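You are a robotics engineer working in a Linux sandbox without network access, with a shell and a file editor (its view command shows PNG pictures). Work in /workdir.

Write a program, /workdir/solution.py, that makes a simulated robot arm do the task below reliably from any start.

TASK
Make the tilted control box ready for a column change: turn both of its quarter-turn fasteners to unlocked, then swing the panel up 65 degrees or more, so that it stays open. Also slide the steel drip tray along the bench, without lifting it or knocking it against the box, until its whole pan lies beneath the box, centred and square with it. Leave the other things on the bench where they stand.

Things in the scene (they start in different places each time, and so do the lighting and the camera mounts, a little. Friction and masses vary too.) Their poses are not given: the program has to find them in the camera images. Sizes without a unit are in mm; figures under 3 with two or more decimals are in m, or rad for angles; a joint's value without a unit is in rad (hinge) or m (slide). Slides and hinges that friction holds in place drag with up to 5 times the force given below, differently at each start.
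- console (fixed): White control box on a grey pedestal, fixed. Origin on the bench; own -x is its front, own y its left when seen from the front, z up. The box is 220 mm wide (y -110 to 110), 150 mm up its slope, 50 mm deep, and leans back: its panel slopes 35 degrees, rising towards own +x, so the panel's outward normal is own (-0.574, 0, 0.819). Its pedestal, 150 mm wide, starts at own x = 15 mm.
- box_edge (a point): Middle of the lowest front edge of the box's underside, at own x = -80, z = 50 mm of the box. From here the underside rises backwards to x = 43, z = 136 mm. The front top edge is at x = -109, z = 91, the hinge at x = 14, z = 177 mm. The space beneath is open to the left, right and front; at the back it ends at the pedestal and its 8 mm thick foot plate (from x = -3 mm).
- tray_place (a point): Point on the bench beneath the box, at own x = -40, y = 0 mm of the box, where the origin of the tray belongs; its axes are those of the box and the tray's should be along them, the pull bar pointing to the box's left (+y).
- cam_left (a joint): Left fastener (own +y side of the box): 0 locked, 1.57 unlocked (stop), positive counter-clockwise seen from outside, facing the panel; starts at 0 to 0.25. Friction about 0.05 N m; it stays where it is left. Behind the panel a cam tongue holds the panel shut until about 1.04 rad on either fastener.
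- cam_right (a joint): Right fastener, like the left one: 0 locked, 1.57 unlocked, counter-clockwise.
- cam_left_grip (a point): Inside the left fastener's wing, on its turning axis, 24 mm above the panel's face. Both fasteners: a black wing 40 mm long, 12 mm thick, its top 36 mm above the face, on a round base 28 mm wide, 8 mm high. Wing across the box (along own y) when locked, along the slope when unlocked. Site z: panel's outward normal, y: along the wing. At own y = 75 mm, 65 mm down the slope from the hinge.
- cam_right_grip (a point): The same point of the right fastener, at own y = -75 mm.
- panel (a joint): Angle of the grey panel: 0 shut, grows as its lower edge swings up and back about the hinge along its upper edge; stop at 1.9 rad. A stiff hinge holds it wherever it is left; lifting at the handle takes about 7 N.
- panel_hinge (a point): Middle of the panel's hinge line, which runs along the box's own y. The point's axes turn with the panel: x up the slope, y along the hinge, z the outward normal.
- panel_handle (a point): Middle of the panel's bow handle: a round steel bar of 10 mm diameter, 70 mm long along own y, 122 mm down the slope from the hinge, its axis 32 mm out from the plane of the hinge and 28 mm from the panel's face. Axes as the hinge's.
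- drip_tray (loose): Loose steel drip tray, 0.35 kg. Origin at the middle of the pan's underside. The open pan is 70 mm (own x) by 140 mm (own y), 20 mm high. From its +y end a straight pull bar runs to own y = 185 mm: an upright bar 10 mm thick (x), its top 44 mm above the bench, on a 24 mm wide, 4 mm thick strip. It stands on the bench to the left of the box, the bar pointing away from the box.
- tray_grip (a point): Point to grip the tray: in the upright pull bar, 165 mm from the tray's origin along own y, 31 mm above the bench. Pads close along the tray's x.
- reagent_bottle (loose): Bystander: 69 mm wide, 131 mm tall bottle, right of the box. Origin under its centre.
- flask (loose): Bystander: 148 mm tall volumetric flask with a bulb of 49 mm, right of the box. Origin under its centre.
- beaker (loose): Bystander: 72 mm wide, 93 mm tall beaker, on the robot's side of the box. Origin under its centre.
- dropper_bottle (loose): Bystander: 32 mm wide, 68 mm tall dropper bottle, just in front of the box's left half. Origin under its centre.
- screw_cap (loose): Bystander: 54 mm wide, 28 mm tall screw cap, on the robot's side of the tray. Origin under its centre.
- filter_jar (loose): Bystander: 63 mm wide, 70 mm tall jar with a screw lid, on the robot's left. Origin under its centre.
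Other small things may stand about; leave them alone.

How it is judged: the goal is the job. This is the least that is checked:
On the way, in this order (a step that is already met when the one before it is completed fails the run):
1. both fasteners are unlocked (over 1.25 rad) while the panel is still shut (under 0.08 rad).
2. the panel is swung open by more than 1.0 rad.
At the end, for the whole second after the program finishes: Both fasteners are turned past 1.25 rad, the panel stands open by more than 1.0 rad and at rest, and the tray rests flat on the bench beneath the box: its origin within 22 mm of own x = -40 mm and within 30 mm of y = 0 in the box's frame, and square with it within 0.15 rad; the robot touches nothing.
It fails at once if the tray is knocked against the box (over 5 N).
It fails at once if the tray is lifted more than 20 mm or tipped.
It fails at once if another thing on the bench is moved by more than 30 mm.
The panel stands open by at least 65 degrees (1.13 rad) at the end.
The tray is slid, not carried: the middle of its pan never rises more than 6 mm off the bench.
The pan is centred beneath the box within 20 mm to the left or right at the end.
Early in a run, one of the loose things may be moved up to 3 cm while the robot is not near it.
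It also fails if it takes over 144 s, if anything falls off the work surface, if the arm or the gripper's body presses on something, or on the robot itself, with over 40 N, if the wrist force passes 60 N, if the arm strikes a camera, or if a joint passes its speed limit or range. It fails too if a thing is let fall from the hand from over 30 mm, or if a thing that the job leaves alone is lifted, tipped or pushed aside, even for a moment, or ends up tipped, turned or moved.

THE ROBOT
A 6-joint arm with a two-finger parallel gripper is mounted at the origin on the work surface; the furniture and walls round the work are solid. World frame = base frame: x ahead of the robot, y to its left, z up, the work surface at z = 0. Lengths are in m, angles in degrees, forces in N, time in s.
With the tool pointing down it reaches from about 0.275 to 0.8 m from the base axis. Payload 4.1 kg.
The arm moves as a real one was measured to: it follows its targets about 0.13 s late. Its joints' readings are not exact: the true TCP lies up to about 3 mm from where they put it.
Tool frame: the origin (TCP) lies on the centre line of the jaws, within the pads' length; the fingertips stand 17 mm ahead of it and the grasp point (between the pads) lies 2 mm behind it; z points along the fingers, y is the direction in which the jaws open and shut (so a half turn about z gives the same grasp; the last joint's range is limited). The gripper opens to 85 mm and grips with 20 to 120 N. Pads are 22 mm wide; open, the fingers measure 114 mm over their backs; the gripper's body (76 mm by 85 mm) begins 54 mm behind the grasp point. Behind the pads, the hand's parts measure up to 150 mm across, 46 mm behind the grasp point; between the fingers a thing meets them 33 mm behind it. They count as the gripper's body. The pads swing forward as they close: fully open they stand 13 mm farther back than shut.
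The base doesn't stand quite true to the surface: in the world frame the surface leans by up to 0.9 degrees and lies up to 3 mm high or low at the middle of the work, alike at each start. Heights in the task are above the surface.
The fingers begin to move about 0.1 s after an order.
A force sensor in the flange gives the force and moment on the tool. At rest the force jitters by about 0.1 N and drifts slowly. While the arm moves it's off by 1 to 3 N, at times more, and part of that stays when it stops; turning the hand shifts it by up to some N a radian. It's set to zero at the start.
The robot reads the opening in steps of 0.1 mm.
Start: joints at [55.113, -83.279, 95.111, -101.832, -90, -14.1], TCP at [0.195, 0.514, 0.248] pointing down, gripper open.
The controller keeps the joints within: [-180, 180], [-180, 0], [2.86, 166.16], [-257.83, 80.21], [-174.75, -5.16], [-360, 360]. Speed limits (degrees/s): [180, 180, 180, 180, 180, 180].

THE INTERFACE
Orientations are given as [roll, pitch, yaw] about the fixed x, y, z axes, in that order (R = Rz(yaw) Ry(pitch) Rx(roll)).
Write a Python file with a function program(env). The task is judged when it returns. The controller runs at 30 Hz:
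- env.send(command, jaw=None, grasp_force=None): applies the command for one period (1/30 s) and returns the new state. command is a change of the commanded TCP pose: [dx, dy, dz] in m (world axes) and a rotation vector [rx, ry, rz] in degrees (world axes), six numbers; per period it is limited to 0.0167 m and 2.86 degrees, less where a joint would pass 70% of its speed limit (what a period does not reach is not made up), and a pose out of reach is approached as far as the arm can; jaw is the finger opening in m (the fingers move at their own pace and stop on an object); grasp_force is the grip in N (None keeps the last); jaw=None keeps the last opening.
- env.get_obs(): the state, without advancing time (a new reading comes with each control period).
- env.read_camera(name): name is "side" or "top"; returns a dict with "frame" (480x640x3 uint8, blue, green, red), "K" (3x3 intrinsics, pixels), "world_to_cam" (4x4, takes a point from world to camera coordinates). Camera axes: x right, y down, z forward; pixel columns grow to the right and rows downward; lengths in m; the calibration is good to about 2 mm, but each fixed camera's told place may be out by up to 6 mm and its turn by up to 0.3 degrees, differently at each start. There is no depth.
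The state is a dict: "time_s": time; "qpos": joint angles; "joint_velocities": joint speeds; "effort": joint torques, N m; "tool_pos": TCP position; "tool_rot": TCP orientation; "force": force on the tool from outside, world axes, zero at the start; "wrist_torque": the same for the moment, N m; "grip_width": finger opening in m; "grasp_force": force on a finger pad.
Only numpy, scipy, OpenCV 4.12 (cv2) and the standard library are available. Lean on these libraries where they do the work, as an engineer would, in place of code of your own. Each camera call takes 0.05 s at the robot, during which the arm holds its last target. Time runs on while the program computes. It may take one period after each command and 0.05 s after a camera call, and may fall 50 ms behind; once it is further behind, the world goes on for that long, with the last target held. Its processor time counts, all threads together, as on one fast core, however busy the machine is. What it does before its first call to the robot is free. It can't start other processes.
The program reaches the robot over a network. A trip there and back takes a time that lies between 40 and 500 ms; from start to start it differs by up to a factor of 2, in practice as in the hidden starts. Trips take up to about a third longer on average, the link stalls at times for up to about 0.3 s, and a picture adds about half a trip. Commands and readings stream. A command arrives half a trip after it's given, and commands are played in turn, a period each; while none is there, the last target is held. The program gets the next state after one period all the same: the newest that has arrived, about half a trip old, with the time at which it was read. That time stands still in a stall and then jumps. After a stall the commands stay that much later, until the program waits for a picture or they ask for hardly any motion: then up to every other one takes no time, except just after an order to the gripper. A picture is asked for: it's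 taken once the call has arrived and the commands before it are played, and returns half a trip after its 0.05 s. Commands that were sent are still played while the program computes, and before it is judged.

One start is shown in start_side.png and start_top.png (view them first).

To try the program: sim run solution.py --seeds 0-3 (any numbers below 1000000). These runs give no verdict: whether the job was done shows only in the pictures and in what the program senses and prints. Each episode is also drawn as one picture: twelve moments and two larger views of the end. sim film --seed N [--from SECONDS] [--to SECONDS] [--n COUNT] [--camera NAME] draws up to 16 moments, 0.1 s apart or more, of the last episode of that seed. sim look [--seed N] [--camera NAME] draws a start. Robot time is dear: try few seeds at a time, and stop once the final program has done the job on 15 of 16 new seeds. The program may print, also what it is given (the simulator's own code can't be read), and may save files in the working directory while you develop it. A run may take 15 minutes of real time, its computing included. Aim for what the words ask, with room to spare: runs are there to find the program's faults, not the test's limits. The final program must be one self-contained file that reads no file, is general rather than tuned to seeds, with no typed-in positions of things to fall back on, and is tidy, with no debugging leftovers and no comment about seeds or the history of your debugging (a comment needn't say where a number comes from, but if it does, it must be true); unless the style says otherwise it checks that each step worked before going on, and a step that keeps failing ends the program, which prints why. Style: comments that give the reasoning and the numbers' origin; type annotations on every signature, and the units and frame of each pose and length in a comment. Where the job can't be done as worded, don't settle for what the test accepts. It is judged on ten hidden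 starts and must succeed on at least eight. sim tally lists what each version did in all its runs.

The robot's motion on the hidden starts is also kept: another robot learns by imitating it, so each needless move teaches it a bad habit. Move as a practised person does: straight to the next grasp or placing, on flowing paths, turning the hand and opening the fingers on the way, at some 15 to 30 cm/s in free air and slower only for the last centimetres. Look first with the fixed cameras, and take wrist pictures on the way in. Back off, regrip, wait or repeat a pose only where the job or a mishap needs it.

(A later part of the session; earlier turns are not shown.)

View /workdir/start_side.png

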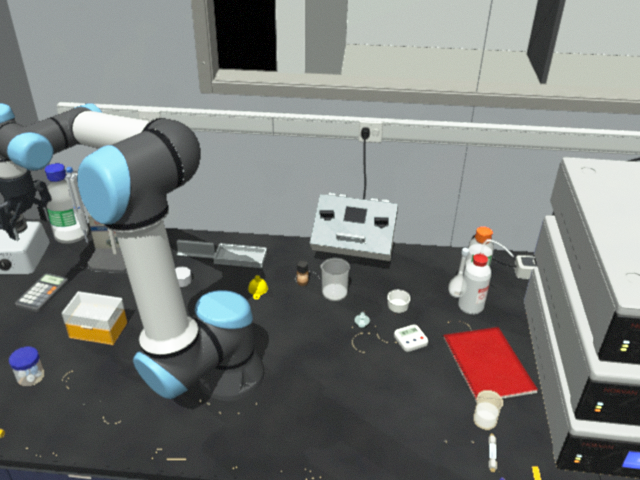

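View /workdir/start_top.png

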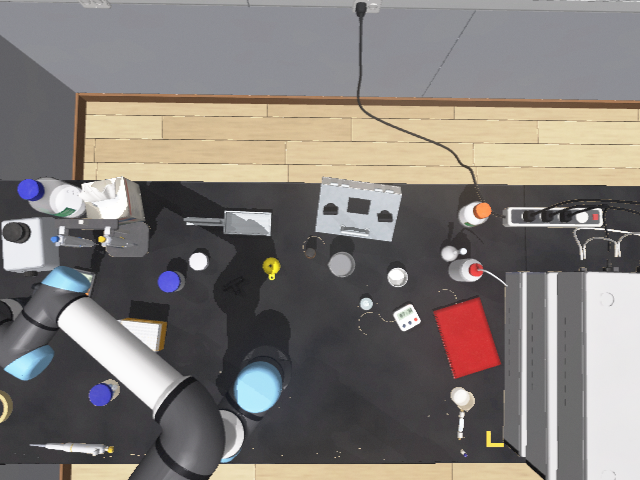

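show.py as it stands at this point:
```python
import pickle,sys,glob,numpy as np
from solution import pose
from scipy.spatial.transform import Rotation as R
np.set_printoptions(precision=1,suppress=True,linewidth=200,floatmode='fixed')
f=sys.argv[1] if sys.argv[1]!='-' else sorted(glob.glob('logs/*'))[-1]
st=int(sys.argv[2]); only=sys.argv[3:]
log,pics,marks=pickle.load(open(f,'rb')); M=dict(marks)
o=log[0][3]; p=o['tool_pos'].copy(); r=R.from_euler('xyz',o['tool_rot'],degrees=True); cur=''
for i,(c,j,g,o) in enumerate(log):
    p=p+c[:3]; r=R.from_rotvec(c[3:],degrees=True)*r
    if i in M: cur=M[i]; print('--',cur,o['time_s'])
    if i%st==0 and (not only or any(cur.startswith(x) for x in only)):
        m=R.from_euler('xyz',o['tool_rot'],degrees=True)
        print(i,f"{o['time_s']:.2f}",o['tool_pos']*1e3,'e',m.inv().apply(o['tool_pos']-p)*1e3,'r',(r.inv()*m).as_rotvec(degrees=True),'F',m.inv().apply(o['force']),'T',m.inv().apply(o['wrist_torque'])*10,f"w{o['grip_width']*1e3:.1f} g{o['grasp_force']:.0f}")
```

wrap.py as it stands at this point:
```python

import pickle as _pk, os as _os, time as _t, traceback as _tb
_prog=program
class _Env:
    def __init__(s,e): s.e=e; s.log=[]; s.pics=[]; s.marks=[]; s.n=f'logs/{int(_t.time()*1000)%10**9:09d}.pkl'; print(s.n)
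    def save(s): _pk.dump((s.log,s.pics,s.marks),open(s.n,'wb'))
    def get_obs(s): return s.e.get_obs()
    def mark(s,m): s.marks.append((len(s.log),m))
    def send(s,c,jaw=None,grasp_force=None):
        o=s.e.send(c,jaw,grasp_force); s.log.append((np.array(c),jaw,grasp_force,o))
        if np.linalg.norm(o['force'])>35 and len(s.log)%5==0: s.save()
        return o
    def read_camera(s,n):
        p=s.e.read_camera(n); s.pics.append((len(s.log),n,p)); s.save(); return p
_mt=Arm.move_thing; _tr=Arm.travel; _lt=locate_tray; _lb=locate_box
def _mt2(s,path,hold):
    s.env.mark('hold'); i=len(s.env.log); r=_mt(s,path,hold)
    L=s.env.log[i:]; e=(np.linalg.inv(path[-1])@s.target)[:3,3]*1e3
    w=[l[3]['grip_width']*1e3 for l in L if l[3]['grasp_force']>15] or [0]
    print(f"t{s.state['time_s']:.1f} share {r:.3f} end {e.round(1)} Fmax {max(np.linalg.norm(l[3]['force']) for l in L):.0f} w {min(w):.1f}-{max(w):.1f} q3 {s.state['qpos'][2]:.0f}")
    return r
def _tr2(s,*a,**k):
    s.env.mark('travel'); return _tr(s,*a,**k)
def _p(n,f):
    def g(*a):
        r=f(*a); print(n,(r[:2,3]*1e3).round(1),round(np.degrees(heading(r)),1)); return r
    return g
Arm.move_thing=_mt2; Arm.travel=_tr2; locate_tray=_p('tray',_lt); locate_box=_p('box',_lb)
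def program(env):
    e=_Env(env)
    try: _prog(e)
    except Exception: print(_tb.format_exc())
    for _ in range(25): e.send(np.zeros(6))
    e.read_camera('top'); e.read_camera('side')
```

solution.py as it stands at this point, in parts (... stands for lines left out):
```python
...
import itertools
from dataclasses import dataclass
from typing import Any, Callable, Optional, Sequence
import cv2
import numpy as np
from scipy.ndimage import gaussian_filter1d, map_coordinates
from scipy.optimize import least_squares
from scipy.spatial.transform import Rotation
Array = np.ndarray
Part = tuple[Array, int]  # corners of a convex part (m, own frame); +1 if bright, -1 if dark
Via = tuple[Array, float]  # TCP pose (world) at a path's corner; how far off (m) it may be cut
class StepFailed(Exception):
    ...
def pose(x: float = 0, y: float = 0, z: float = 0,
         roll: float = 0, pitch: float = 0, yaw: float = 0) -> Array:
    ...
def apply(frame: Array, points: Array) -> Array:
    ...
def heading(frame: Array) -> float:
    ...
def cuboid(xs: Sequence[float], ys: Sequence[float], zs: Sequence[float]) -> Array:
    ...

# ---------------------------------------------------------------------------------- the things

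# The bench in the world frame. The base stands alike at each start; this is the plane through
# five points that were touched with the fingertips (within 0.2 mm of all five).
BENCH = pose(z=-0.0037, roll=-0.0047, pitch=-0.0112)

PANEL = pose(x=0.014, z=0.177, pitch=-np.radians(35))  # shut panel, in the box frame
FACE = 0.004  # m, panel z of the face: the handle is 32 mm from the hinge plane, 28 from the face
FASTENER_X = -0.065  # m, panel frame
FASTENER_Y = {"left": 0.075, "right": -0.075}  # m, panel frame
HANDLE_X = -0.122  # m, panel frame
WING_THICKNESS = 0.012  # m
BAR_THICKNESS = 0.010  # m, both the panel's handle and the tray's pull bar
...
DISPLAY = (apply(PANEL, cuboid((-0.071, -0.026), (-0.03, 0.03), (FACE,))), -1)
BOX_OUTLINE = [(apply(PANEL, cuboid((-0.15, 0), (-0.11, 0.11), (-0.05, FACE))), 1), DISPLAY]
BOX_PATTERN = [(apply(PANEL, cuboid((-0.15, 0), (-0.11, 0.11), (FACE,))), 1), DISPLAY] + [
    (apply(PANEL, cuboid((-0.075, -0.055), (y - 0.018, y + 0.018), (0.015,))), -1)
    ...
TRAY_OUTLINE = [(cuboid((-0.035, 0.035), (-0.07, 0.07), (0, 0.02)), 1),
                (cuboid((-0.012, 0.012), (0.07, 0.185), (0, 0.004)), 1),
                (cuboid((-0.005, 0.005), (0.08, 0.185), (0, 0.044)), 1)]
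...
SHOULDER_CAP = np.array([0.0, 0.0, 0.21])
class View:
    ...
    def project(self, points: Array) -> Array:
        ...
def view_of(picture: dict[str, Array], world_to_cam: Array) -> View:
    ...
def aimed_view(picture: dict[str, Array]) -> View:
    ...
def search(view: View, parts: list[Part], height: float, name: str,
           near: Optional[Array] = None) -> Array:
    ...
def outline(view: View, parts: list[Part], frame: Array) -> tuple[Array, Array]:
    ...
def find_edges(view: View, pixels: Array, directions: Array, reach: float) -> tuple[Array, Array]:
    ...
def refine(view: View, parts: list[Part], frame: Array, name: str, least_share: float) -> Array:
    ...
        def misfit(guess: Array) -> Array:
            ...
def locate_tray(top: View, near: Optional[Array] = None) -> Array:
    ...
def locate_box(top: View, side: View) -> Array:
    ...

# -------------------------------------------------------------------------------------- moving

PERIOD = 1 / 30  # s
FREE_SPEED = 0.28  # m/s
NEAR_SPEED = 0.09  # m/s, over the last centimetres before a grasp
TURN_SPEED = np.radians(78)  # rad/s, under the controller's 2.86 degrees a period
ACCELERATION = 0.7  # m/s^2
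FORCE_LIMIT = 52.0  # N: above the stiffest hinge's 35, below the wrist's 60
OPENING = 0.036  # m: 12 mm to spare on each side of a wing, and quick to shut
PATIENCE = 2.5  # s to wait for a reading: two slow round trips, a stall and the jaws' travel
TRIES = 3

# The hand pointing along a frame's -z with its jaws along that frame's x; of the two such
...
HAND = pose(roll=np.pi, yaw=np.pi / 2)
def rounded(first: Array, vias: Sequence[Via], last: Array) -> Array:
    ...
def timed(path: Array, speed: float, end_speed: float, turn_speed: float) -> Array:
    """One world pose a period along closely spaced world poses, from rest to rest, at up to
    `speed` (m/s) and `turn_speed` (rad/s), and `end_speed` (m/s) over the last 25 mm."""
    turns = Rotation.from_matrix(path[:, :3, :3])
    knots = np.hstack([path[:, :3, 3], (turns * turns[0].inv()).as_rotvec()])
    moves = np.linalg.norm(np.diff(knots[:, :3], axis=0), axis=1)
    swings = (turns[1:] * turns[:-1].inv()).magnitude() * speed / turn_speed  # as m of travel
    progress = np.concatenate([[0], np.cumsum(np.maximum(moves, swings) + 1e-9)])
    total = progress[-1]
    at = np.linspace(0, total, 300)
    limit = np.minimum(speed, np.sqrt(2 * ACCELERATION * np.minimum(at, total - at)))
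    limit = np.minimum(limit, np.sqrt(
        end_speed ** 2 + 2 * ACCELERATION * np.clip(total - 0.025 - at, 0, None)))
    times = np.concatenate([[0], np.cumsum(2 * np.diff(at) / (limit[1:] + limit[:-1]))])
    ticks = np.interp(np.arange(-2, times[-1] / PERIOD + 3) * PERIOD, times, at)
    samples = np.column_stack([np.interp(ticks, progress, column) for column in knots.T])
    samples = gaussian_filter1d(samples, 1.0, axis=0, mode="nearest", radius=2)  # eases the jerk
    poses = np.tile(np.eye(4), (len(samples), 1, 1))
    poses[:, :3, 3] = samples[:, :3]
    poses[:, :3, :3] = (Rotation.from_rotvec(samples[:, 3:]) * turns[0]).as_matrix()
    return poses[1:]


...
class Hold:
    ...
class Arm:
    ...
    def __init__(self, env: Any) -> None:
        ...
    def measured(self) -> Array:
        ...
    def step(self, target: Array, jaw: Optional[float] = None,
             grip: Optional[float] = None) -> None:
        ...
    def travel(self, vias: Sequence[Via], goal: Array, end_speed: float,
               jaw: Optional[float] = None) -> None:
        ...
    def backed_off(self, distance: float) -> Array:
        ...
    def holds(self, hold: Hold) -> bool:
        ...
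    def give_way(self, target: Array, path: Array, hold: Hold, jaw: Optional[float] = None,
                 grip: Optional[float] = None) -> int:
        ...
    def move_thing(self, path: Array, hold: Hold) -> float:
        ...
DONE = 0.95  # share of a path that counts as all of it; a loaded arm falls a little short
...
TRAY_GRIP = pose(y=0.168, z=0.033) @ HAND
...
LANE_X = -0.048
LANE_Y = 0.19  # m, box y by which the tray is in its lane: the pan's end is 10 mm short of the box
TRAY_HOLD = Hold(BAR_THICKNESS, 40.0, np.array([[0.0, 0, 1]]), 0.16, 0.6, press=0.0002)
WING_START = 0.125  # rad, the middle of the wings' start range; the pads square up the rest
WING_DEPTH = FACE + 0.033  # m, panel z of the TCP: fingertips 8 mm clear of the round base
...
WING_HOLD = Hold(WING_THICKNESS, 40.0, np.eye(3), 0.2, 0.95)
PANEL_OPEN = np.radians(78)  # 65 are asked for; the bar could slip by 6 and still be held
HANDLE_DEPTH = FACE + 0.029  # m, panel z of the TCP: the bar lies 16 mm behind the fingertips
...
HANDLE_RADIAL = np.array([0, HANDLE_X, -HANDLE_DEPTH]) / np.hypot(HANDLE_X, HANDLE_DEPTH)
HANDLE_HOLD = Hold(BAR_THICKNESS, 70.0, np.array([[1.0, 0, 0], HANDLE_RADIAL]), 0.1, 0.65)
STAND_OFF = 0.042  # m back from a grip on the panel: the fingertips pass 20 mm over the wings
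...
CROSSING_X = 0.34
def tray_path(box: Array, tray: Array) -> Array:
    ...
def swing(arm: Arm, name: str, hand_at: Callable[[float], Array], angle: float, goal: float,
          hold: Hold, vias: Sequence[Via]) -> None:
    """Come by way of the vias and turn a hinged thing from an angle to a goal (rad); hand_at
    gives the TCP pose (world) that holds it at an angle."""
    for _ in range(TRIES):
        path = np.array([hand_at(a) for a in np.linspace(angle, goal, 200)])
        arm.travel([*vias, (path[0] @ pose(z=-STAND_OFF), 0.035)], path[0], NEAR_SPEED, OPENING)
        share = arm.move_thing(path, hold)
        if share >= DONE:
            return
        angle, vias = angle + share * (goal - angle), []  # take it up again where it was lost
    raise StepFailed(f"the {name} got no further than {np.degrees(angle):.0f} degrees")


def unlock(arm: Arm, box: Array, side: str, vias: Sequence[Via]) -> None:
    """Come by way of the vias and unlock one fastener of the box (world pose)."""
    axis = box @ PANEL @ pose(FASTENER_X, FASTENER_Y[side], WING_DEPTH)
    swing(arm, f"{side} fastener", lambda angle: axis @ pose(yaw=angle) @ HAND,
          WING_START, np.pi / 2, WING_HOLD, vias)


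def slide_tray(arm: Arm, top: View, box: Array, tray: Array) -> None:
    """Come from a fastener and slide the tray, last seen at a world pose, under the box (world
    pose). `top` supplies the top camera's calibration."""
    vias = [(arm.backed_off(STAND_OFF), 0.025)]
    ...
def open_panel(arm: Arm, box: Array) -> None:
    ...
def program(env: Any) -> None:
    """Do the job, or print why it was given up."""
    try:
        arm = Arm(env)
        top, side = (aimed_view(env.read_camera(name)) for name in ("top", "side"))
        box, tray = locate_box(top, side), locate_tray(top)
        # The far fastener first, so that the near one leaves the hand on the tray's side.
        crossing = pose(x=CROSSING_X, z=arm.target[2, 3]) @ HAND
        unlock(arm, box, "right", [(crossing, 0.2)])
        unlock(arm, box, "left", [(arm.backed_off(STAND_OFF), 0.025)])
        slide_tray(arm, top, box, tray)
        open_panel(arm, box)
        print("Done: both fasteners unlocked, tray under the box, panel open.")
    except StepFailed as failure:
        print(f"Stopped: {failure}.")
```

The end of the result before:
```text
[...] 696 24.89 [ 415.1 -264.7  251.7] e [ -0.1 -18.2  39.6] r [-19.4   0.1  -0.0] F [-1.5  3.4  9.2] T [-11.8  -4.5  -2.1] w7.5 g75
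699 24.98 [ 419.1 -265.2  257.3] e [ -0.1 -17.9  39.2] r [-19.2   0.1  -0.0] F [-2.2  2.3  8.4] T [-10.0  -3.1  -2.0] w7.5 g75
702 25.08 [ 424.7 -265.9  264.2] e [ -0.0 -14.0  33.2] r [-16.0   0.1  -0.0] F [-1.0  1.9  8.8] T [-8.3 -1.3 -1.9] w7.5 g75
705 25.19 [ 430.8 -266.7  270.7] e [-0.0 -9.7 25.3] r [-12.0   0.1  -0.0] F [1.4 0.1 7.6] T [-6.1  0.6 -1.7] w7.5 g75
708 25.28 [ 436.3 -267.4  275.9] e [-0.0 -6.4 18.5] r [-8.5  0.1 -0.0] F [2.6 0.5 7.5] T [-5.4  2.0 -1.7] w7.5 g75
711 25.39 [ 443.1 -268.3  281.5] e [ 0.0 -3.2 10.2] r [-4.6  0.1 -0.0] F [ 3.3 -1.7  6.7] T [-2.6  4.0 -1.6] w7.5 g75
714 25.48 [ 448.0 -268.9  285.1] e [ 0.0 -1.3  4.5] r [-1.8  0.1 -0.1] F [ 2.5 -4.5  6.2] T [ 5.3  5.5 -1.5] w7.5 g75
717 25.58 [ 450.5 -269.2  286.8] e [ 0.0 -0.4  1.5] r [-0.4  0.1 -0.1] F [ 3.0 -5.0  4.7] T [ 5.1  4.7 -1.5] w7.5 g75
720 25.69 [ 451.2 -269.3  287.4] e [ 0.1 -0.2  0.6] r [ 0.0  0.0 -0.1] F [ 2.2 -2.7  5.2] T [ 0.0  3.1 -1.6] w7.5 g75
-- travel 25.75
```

```bash
cd /workdir; python3 - <<'E'
s=open('solution.py').read()
def rep(a,b):
    global s
    assert s.count(a)==1,a
    s=s.replace(a,b)
rep('''    swings = (turns[1:] * turns[:-1].inv()).magnitude() * speed / turn_speed  # as m of travel
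    progress = np.concatenate([[0], np.cumsum(np.maximum(moves, swings) + 1e-9)])
''','''    # The wrist makes the hand's turn and also undoes the swing of the base.
    wrist = Rotation.from_euler("z", -np.arctan2(knots[:, 1:2], knots[:, :1])) * turns
    seconds = np.max([moves / speed, (turns[1:] * turns[:-1].inv()).magnitude() / turn_speed,
                      (wrist[1:] * wrist[:-1].inv()).magnitude() / WRIST_SPEED], axis=0)
    progress = np.concatenate([[0], np.cumsum(seconds * speed + 1e-9)])  # m, turns counted in
''')
rep("ACCELERATION =","WRIST_SPEED = np.radians(88)  # rad/s, well under the 126 degrees/s at which motion is dropped\nACCELERATION =")
rep("PANEL = pose(x=0.014, z=0.177, pitch=-np.radians(35))","SLOPE = np.radians(35)\nPANEL = pose(x=0.014, z=0.177, pitch=-SLOPE)")
rep('''vias: Sequence[Via]) -> None:
    """Come by way of the vias and unlock one fastener of the box (world pose)."""''','''vias: Sequence[Via]) -> Array:
    """Come by way of the vias and unlock one fastener of the box (world pose). Returns the
    box's world pose, corrected by where the fastener was felt to be."""''')
rep('''          WING_START, np.pi / 2, WING_HOLD, vias)
''','''          WING_START, np.pi / 2, WING_HOLD, vias)
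    # With the true axis at (a, b) from the expected one (m, panel frame), the pads draw the hand
    # to (a, 0), and a quarter turn about the axis takes it on to (a + b, b). The box's height
    # is known, so an error up the slope is one of its place on the bench.
    x, y = (np.linalg.inv(axis) @ arm.target)[:2, 3]
    return box @ pose(x=(x - y) / np.cos(SLOPE), y=y)
''')
rep('        unlock(arm, box, "right"','        box = unlock(arm, box, "right"')
rep('        unlock(arm, box, "left"','        box = unlock(arm, box, "left"')
open('solution.py','w').write(s)
w=open('wrap.py').read()
w=w.replace("Arm.move_thing=_mt2;","unlock=_p('felt',unlock); Arm.move_thing=_mt2;")
open('wrap.py','w').write(w)
E
cat solution.py wrap.py > dev.py; sim run dev.py --seeds 4-9 | tee o.txt | grep -v drawn;  python3 final.py $(grep -o 'logs/.*pkl' o.txt)
```

View /workdir/z.png

```text
seed 4: ran (30.06 s)
  peaks (forces smoothed over 0.04 s; joint_speed as a share of its limit): {'wrist_N': 28.64, 'joint_speed': 0.56}
  printed:
    logs/223077542.pkl
    box [ 503.5 -277.3] -7.8
    tray [460.   24.9] -7.3
    t8.4 share 0.985 end [-4.2  0.7 -0.7] Fmax 39 w 10.8-11.7 q3 127
    felt [ 507.8 -277.1] -7.8
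    t13.6 share 0.985 end [ 1.   0.2 -0.1] Fmax 25 w 11.2-12.6 q3 138
    felt [ 506.5 -276.8] -7.8
    tray [477.9  16. ] -7.2
    t20.3 share 0.985 end [0.  0.  0.1] Fmax 9 w 9.3-9.6 q3 123
    t25.9 share 0.990 end [-0.1  0.6 -0.8] Fmax 15 w 7.7-9.0 q3 61
    Done: both fasteners unlocked, tray under the box, panel open.
seed 5: ran (29.47 s, 0.05 s of it while the program computed)
  peaks (forces smoothed over 0.04 s; joint_speed as a share of its limit): {'wrist_N': 30.09, 'joint_speed': 0.57}
  printed:
    logs/223077368.pkl
    box [ 501.6 -245.3] -5.0
    tray [441.3  26.3] -10.3
    t8.0 share 0.990 end [-4.2  0.9 -0.6] Fmax 23 w 11.0-11.4 q3 129
    felt [ 505.7 -244.8] -5.0
    t13.1 share 0.985 end [ 0.6  0.3 -0.2] Fmax 36 w 11.1-11.5 q3 140
    felt [ 504.6 -244.4] -5.0
    tray [415.2  38.1] -10.3
    t19.9 share 0.985 end [0.  0.  0.1] Fmax 6 w 9.3-9.6 q3 125
    t25.5 share 0.985 end [-0.2 -0.2  0.3] Fmax 25 w 7.7-9.2 q3 65
    Done: both fasteners unlocked, tray under the box, panel open.
seed 6: ran (33.23 s)
  peaks (forces smoothed over 0.04 s; joint_speed as a share of its limit): {'wrist_N': 19.91, 'joint_speed': 0.58}
  printed:
    logs/223079252.pkl
    box [ 498.9 -296.8] -3.5
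    tray [476.1  46.8] -3.3
    t9.0 share 0.985 end [-1.3  1.2 -0.1] Fmax 14 w 11.1-12.0 q3 123
    felt [ 499.1 -295.6] -3.5
    t14.5 share 0.985 end [ 0.4  0.4 -0.2] Fmax 22 w 11.1-11.8 q3 137
    felt [ 498.2 -295.2] -3.5
    tray [499.9  44.2] -3.2
    t22.6 share 0.987 end [0.  0.  0.2] Fmax 11 w 9.3-9.6 q3 125
    t28.6 share 0.990 end [-0.4  0.  -0.1] Fmax 19 w 7.7-9.2 q3 62
    Done: both fasteners unlocked, tray under the box, panel open.
seed 7: ran (30.27 s)
  peaks (forces smoothed over 0.04 s; joint_speed as a share of its limit): {'wrist_N': 11.44, 'joint_speed': 0.57}
  printed:
    logs/223079368.pkl
    box [ 499.8 -233.5] -5.4
    tray [451.4  64.2] 8.0
    t8.2 share 0.985 end [ 0.2 -0.3 -0.2] Fmax 9 w 11.0-11.5 q3 131
    felt [ 500.  -233.9] -5.4
    t13.6 share 0.985 end [ 0.4 -0.2 -0.1] Fmax 15 w 11.1-11.7 q3 142
    felt [ 499.7 -234. ] -5.4
    tray [437.4  57. ] 8.0
    t20.4 share 0.987 end [0.  0.  0.1] Fmax 7 w 9.3-9.6 q3 126
    t26.1 share 0.995 end [-0.4  0.2 -0.3] Fmax 19 w 7.7-9.2 q3 66
    Done: both fasteners unlocked, tray under the box, panel open.
seed 8: ran (29.82 s, 0.06 s of it while the program computed)
  peaks (forces smoothed over 0.04 s; joint_speed as a share of its limit): {'wrist_N': 23.44, 'joint_speed': 0.61}
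  printed:
    logs/223133822.pkl
    box [ 492.8 -225.5] 1.5
    tray [472.1  27.8] -2.7
    t8.3 share 0.985 end [-1.7  0.8 -0.2] Fmax 12 w 11.0-11.4 q3 129
    felt [ 493.9 -224.7] 1.5
    t13.6 share 0.985 end [ 0.7 -0.  -0.1] Fmax 25 w 11.1-11.7 q3 142
    felt [ 493.2 -224.8] 1.5
    tray [487.6  30.6] -2.5
    t20.2 share 0.982 end [0.  0.  0.3] Fmax 9 w 9.3-9.6 q3 130
    t25.8 share 0.990 end [-0.2  0.1  0. ] Fmax 17 w 7.7-9.2 q3 70
    Done: both fasteners unlocked, tray under the box, panel open.
seed 9: ran (33.19 s, 0.06 s of it while the program computed)
  peaks (forces smoothed over 0.04 s; joint_speed as a share of its limit): {'wrist_N': 13.72, 'joint_speed': 0.55}
  printed:
    logs/223134726.pkl
    box [ 504.  -302.9] 1.6
    tray [464.9  63.8] 10.1
    t8.9 share 0.985 end [-3.2  1.1 -0.4] Fmax 17 w 11.0-11.4 q3 119
    felt [ 506.5 -301.7] 1.6
    t14.5 share 0.985 end [-0.1  0.1 -0.2] Fmax 15 w 11.1-11.8 q3 135
    felt [ 506.4 -301.6] 1.6
    tray [483.7  71.4] 10.2
    t22.6 share 0.982 end [0.  0.  0.2] Fmax 7 w 9.3-9.6 q3 126
    t28.6 share 0.985 end [-0.3 -0.3  0.3] Fmax 18 w 7.7-9.2 q3 62
    Done: both fasteners unlocked, tray under the box, panel open.
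6 run
logs/223077542.pkl tray x -47.9 y 3.7 yaw -0.4 n138 panel 76
logs/223077368.pkl tray x -46.6 y 1.4 yaw -0.5 n126 panel 77
logs/223079252.pkl tray x -48.4 y -1.4 yaw -0.5 n139 panel 76
logs/223079368.pkl tray x -48.3 y -2.3 yaw -0.6 n118 panel 77
logs/223133822.pkl tray x -48.1 y 1.1 yaw -0.7 n116 panel 76
logs/223134726.pkl tray x -46.7 y 1.7 yaw -0.2 n144 panel 76
```

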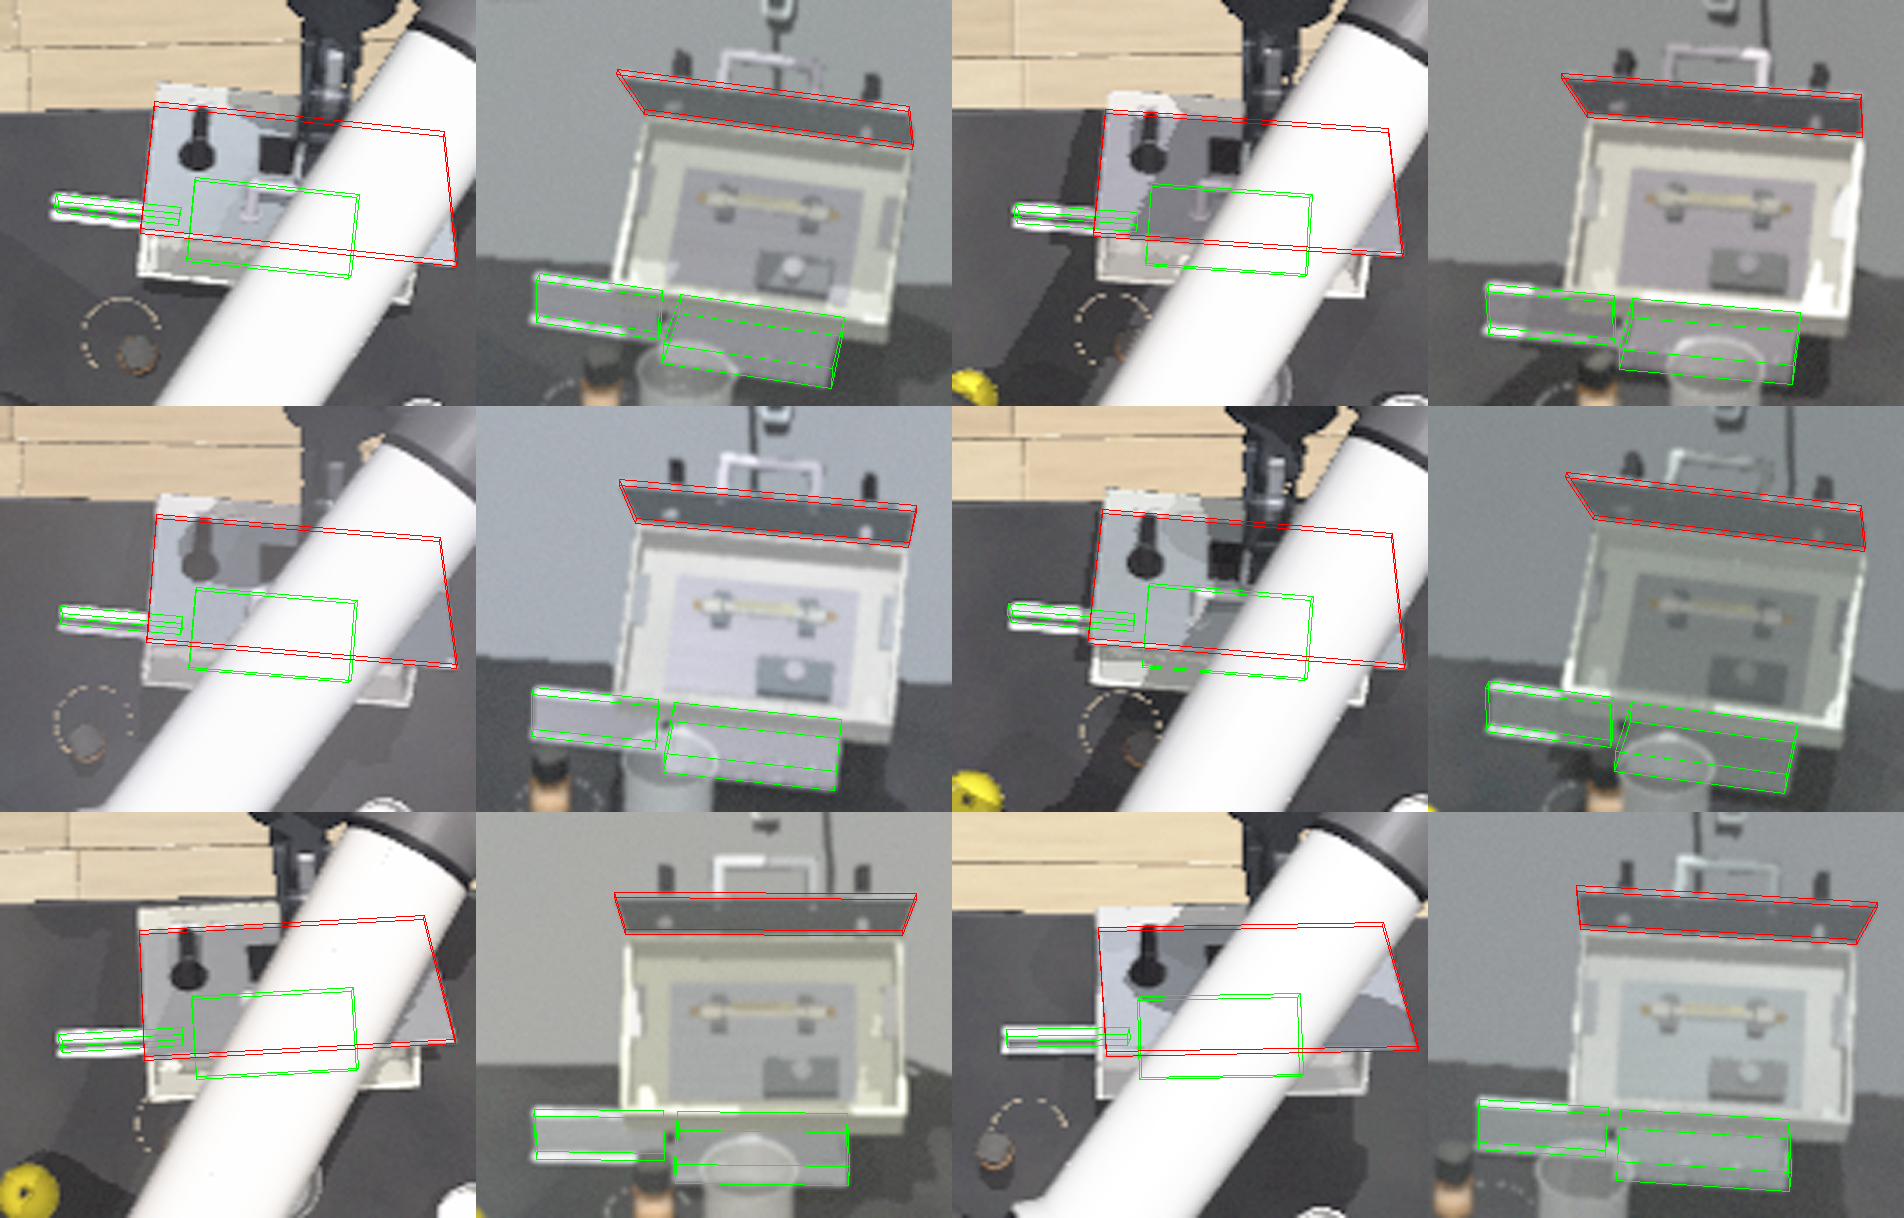

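```bash
cd /workdir; python3 show.py logs/223077368.pkl 1 hold | cut -c1-175 | awk '/-- hold/{n++} n==2' | sed -n '12,42p;43~4p' | head -50; python3 - <<'E'
import pickle,glob,numpy as np,cv2
for f in sorted(glob.glob('logs/*'))[-8:]:
    log,P,_=pickle.load(open(f,'rb'));V=np.array([l[3]['joint_velocities'] for l in log]);Q=np.array([l[3]['qpos'] for l in log])
    g=cv2.cvtColor(P[0][2]['frame'],6);h=cv2.cvtColor(P[1][2]['frame'],6)
    print(abs(V).max(0).round(),abs(V).argmax(0),Q.min(0).round(),Q.max(0).round(),np.median(g[240:300,200:420]),np.median(h[300:400,280:440]))
E
```

```text
281 10.33 [ 449.1 -163.9  173.3] e [ 0.0 -0.1 -1.5] r [ 0.0  0.0 -0.0] F [-0.5 -2.9 -0.4] T [11.4  0.8  0.6] w36.0 g0
282 10.37 [ 449.4 -163.9  172.8] e [ 0.0 -0.1 -0.9] r [ 0.0  0.0 -0.0] F [-0.6 -3.3 -0.3] T [11.6  0.9  0.6] w36.0 g0
283 10.40 [ 449.7 -164.0  172.5] e [ 0.0 -0.1 -0.5] r [ 0.0  0.0 -0.0] F [-0.5 -3.4 -0.4] T [11.6  0.9  0.5] w36.0 g0
284 10.43 [ 449.8 -164.0  172.3] e [ 0.0 -0.1 -0.3] r [ 0.0  0.0 -0.0] F [ 0.2 -3.6 -0.2] T [11.9  1.2  0.9] w32.4 g0
285 10.44 [ 449.9 -164.0  172.3] e [ 0.0 -0.1 -0.3] r [ 0.0  0.0 -0.0] F [ 0.2 -3.3 -0.7] T [11.8  1.2  0.8] w31.2 g0
286 10.46 [ 449.9 -164.0  172.3] e [ 0.0 -0.0 -0.2] r [ 0.0  0.0 -0.0] F [ 0.0 -3.5 -0.6] T [11.8  1.1  0.9] w28.9 g0
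287 10.49 [ 450.0 -164.0  172.2] e [ 0.0 -0.0 -0.1] r [ 0.0  0.0 -0.0] F [ 0.5 -3.5 -0.5] T [11.7  1.3  1.0] w24.0 g0
288 10.55 [ 449.9 -164.0  172.0] e [-0.0 -0.2  0.0] r [ 0.0 -0.0  0.0] F [ -1.6 -18.7 -10.1] T [51.6 -4.7  2.0] w15.2 g7
289 10.58 [ 449.3 -164.5  171.5] e [-0.4 -1.0  0.1] r [ 0.2 -0.1  0.1] F [ -1.2 -24.4 -26.9] T [66.5  0.7  1.3] w11.5 g25
290 10.65 [ 449.2 -164.5  171.5] e [-0.2 -0.6  0.0] r [ 0.2 -0.1  0.1] F [ -0.4 -21.4 -21.6] T [59.9  1.3  1.3] w11.5 g25
291 10.68 [ 449.2 -164.5  171.5] e [-0.1 -0.4  0.0] r [ 0.2 -0.1  0.1] F [ -0.9 -21.2 -21.4] T [59.7  1.3  1.2] w11.5 g25
292 10.71 [ 449.2 -164.5  171.5] e [-0.1 -0.2  0.0] r [ 0.2 -0.1  0.3] F [ -0.6 -21.0 -21.4] T [59.5  1.3  1.2] w11.5 g25
293 10.74 [ 449.2 -164.5  171.5] e [-0.1 -0.1  0.0] r [ 0.2 -0.1  0.6] F [ -0.7 -21.2 -21.1] T [59.4  1.3  1.1] w11.5 g25
294 10.78 [ 449.2 -164.5  171.5] e [-0.0 -0.1  0.0] r [ 0.2 -0.1  1.1] F [ -0.9 -21.1 -21.0] T [59.5  1.3  1.2] w11.5 g25
295 10.80 [ 449.2 -164.5  171.5] e [-0.0 -0.1  0.0] r [ 0.2 -0.1  1.9] F [ -0.8 -21.0 -21.1] T [59.5  1.3  1.2] w11.5 g25
296 10.82 [ 449.2 -164.5  171.5] e [-0.0 -0.0 -0.0] r [ 0.2 -0.1  2.8] F [ -0.8 -21.0 -21.1] T [59.4  1.4  1.1] w11.5 g25
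297 10.86 [ 449.2 -164.5  171.5] e [-0.0 -0.0  0.0] r [ 0.2 -0.1  4.0] F [ -0.4 -20.9 -20.6] T [59.5  1.4  1.2] w11.5 g25
298 10.88 [ 449.2 -164.5  171.5] e [ 0.0 -0.0  0.0] r [ 0.2 -0.1  5.4] F [ -1.1 -21.0 -21.5] T [59.5  1.3  1.2] w11.5 g25
299 10.92 [ 449.2 -164.5  171.5] e [-0.0 -0.0  0.0] r [ 0.2 -0.1  6.9] F [ -0.5 -20.9 -21.1] T [59.5  1.4  1.1] w11.5 g25
300 10.97 [ 449.2 -164.5  171.5] e [-0.0 -0.0 -0.0] r [ 0.2 -0.1  8.6] F [  0.7 -21.9 -24.4] T [62.2  4.1  1.4] w11.1 g47
301 11.01 [ 449.1 -164.6  171.5] e [-0.1 -0.1 -0.0] r [ 0.2 -0.1 10.4] F [  0.1 -21.0 -23.3] T [59.3  3.6  1.4] w11.1 g47
302 11.04 [ 449.1 -164.6  171.5] e [-0.1 -0.1 -0.0] r [ 0.2 -0.1 12.2] F [  0.7 -18.9 -23.1] T [55.1  4.3  1.5] w11.1 g47
303 11.07 [ 449.0 -164.6  171.4] e [-0.1 -0.1 -0.0] r [ 0.1 -0.1 14.0] F [  1.2 -17.3 -21.5] T [50.5  5.5  1.5] w11.1 g47
304 11.11 [ 449.0 -164.7  171.4] e [-0.0 -0.1 -0.0] r [ 0.1 -0.1 15.7] F [  1.6 -16.2 -20.2] T [46.6  6.4  1.6] w11.1 g47
305 11.14 [ 449.0 -164.7  171.4] e [-0.0 -0.1 -0.0] r [ 0.1 -0.0 17.3] F [  2.1 -14.8 -19.1] T [43.4  7.0  1.6] w11.1 g46
306 11.18 [ 448.9 -164.7  171.4] e [-0.0 -0.1 -0.0] r [ 0.1 -0.0 18.7] F [  2.0 -14.1 -17.5] T [40.5  7.8  1.8] w11.1 g46
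307 11.22 [ 448.9 -164.7  171.4] e [-0.0 -0.1 -0.0] r [ 0.1 -0.0 20.0] F [  1.6 -13.1 -17.3] T [38.3  7.8  1.5] w11.1 g46
308 11.24 [ 448.9 -164.7  171.4] e [-0.0 -0.1 -0.0] r [ 0.1 -0.0 21.2] F [  2.3 -12.3 -16.7] T [37.1  8.2  1.5] w11.1 g46
309 11.28 [ 448.9 -164.7  171.4] e [ 0.0 -0.0 -0.0] r [ 0.1 -0.0 22.2] F [  3.2 -12.5 -16.3] T [35.9  8.9  1.9] w11.1 g46
310 11.31 [ 448.9 -164.7  171.4] e [-0.0 -0.0 -0.0] r [ 0.1 -0.0 22.9] F [  3.7 -11.9 -15.9] T [34.1  9.7  1.8] w11.1 g46
311 11.34 [ 448.9 -164.7  171.4] e [ 0.0 -0.0 -0.0] r [ 0.1 -0.0 23.6] F [  2.6 -11.7 -15.7] T [33.3 10.0  2.0] w11.1 g46
312 11.37 [ 448.9 -164.7  171.4] e [-0.0  0.0 -0.0] r [ 0.1 -0.0 24.6] F [  3.2 -11.9 -15.4] T [32.5 10.5  2.1] w11.1 g46
316 11.49 [ 449.0 -164.7  171.5] e [ 0.0  0.0 -0.0] r [ 0.0 -0.0 26.1] F [  4.1  -9.7 -13.6] T [26.3 12.3  2.2] w11.1 g45
320 11.63 [ 449.0 -164.7  171.5] e [ 0.0  0.0 -0.0] r [ 0.0 -0.0 25.8] F [ 3.7 -4.3 -9.5] T [15.1 12.6  2.2] w11.1 g45
324 11.77 [ 449.0 -164.6  171.6] e [ 0.0  0.0 -0.0] r [-0.0 -0.0 25.8] F [ 3.2 -4.4 -6.6] T [ 8.1 12.1  2.5] w11.1 g44
328 11.92 [ 449.1 -164.5  171.7] e [ 0.0  0.1 -0.0] r [-0.0 -0.0 24.9] F [ 1.8 -1.6 -5.1] T [ 1.7 12.2  2.6] w11.1 g44
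332 12.03 [ 449.1 -164.4  171.7] e [ 0.0  0.1 -0.0] r [-0.1 -0.0 26.3] F [ 2.4 -0.3 -4.8] T [-1.7 11.9  2.7] w11.1 g44
336 12.16 [ 449.2 -164.3  171.8] e [ 0.0  0.1 -0.0] r [-0.1 -0.0 26.4] F [ 2.1  0.7 -3.5] T [-6.0 11.2  3.0] w11.1 g44
340 12.29 [ 449.3 -164.2  171.8] e [ 0.0  0.1 -0.0] r [-0.1 -0.0 25.4] F [ 2.7  1.7 -3.2] T [-8.9 10.1  3.1] w11.1 g44
344 12.44 [ 449.3 -164.1  171.8] e [-0.0  0.1  0.0] r [-0.1 -0.0 20.0] F [ 2.3  2.0 -2.5] T [-12.3  10.0   3.1] w11.1 g44
348 12.53 [ 449.4 -164.0  171.9] e [-0.0  0.1  0.0] r [-0.1 -0.0 15.7] F [ 2.5  1.2 -2.8] T [-12.9   9.9   3.4] w11.1 g44
352 12.71 [ 449.5 -163.8  171.9] e [-0.0  0.1  0.0] r [-0.1 -0.0  6.3] F [ 3.9  2.8 -3.8] T [-16.0  10.0   3.5] w11.1 g44
356 12.84 [ 449.5 -163.7  171.9] e [-0.0  0.1  0.0] r [-0.1 -0.0  1.9] F [ 3.2  3.0 -4.5] T [-16.1   9.9   3.2] w11.1 g44
360 12.98 [ 449.5 -163.6  171.9] e [-0.0  0.1  0.0] r [-0.1 -0.0  0.3] F [ 3.2  1.8 -4.6] T [-14.0  10.8   3.1] w11.1 g44
364 13.12 [ 449.5 -163.6  171.9] e [-0.0  0.1  0.0] r [-0.1 -0.0  0.0] F [ 3.8  0.3 -3.8] T [-10.7  11.9   3.3] w11.1 g44
[ 79.  72.  66.  57.  64. 116.] [596 594 593 590 596 410] [ -69. -119.   48. -157. -109. -234.] [ 55. -56. 147. -43. -59. -14.] 66.0 63.0
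[ 85.  78.  65.  51.  70. 125.] [578 576 574 691 578 400] [ -68. -119.   53. -155. -109. -236.] [ 55. -59. 149. -45. -59. -14.] 67.0 68.0
[ 84.  77.  65.  52.  69. 102.] [588 585 583 582 587 400] [ -67. -119.   53. -156. -109. -236.] [ 55. -59. 149. -45. -59. -14.] 67.0 68.0
[ 78.  71.  66.  57.  66. 101.] [601 597 596 596 600 410] [ -68. -119.   48. -157. -109. -234.] [ 55. -56. 147. -43. -60. -14.] 66.0 63.0
[ 86.  73.  61.  51.  76. 103.] [651 648 647 772 651 434] [ -72. -119.   50. -151. -112. -241.] [ 55. -57. 146. -46. -57. -14.] 70.0 60.0
[ 85.  80.  65.  52.  68. 102.] [606 602 600 599 606 413] [ -67. -120.   55. -156. -108. -235.] [ 55. -61. 150. -45. -59. -14.] 63.0 66.0
[ 99.  88.  59.  49.  78. 109.] [597 593 591 711 596 409] [ -71. -125.   60. -148. -112. -244.] [ 55. -63. 150. -49. -56. -14.] 68.0 69.0
[82. 69. 56. 52. 79. 98.] [656 653 653 777 655 448] [ -73. -119.   50. -147. -115. -247.] [ 55. -57. 144. -47. -56. -14.] 67.0 67.0
```

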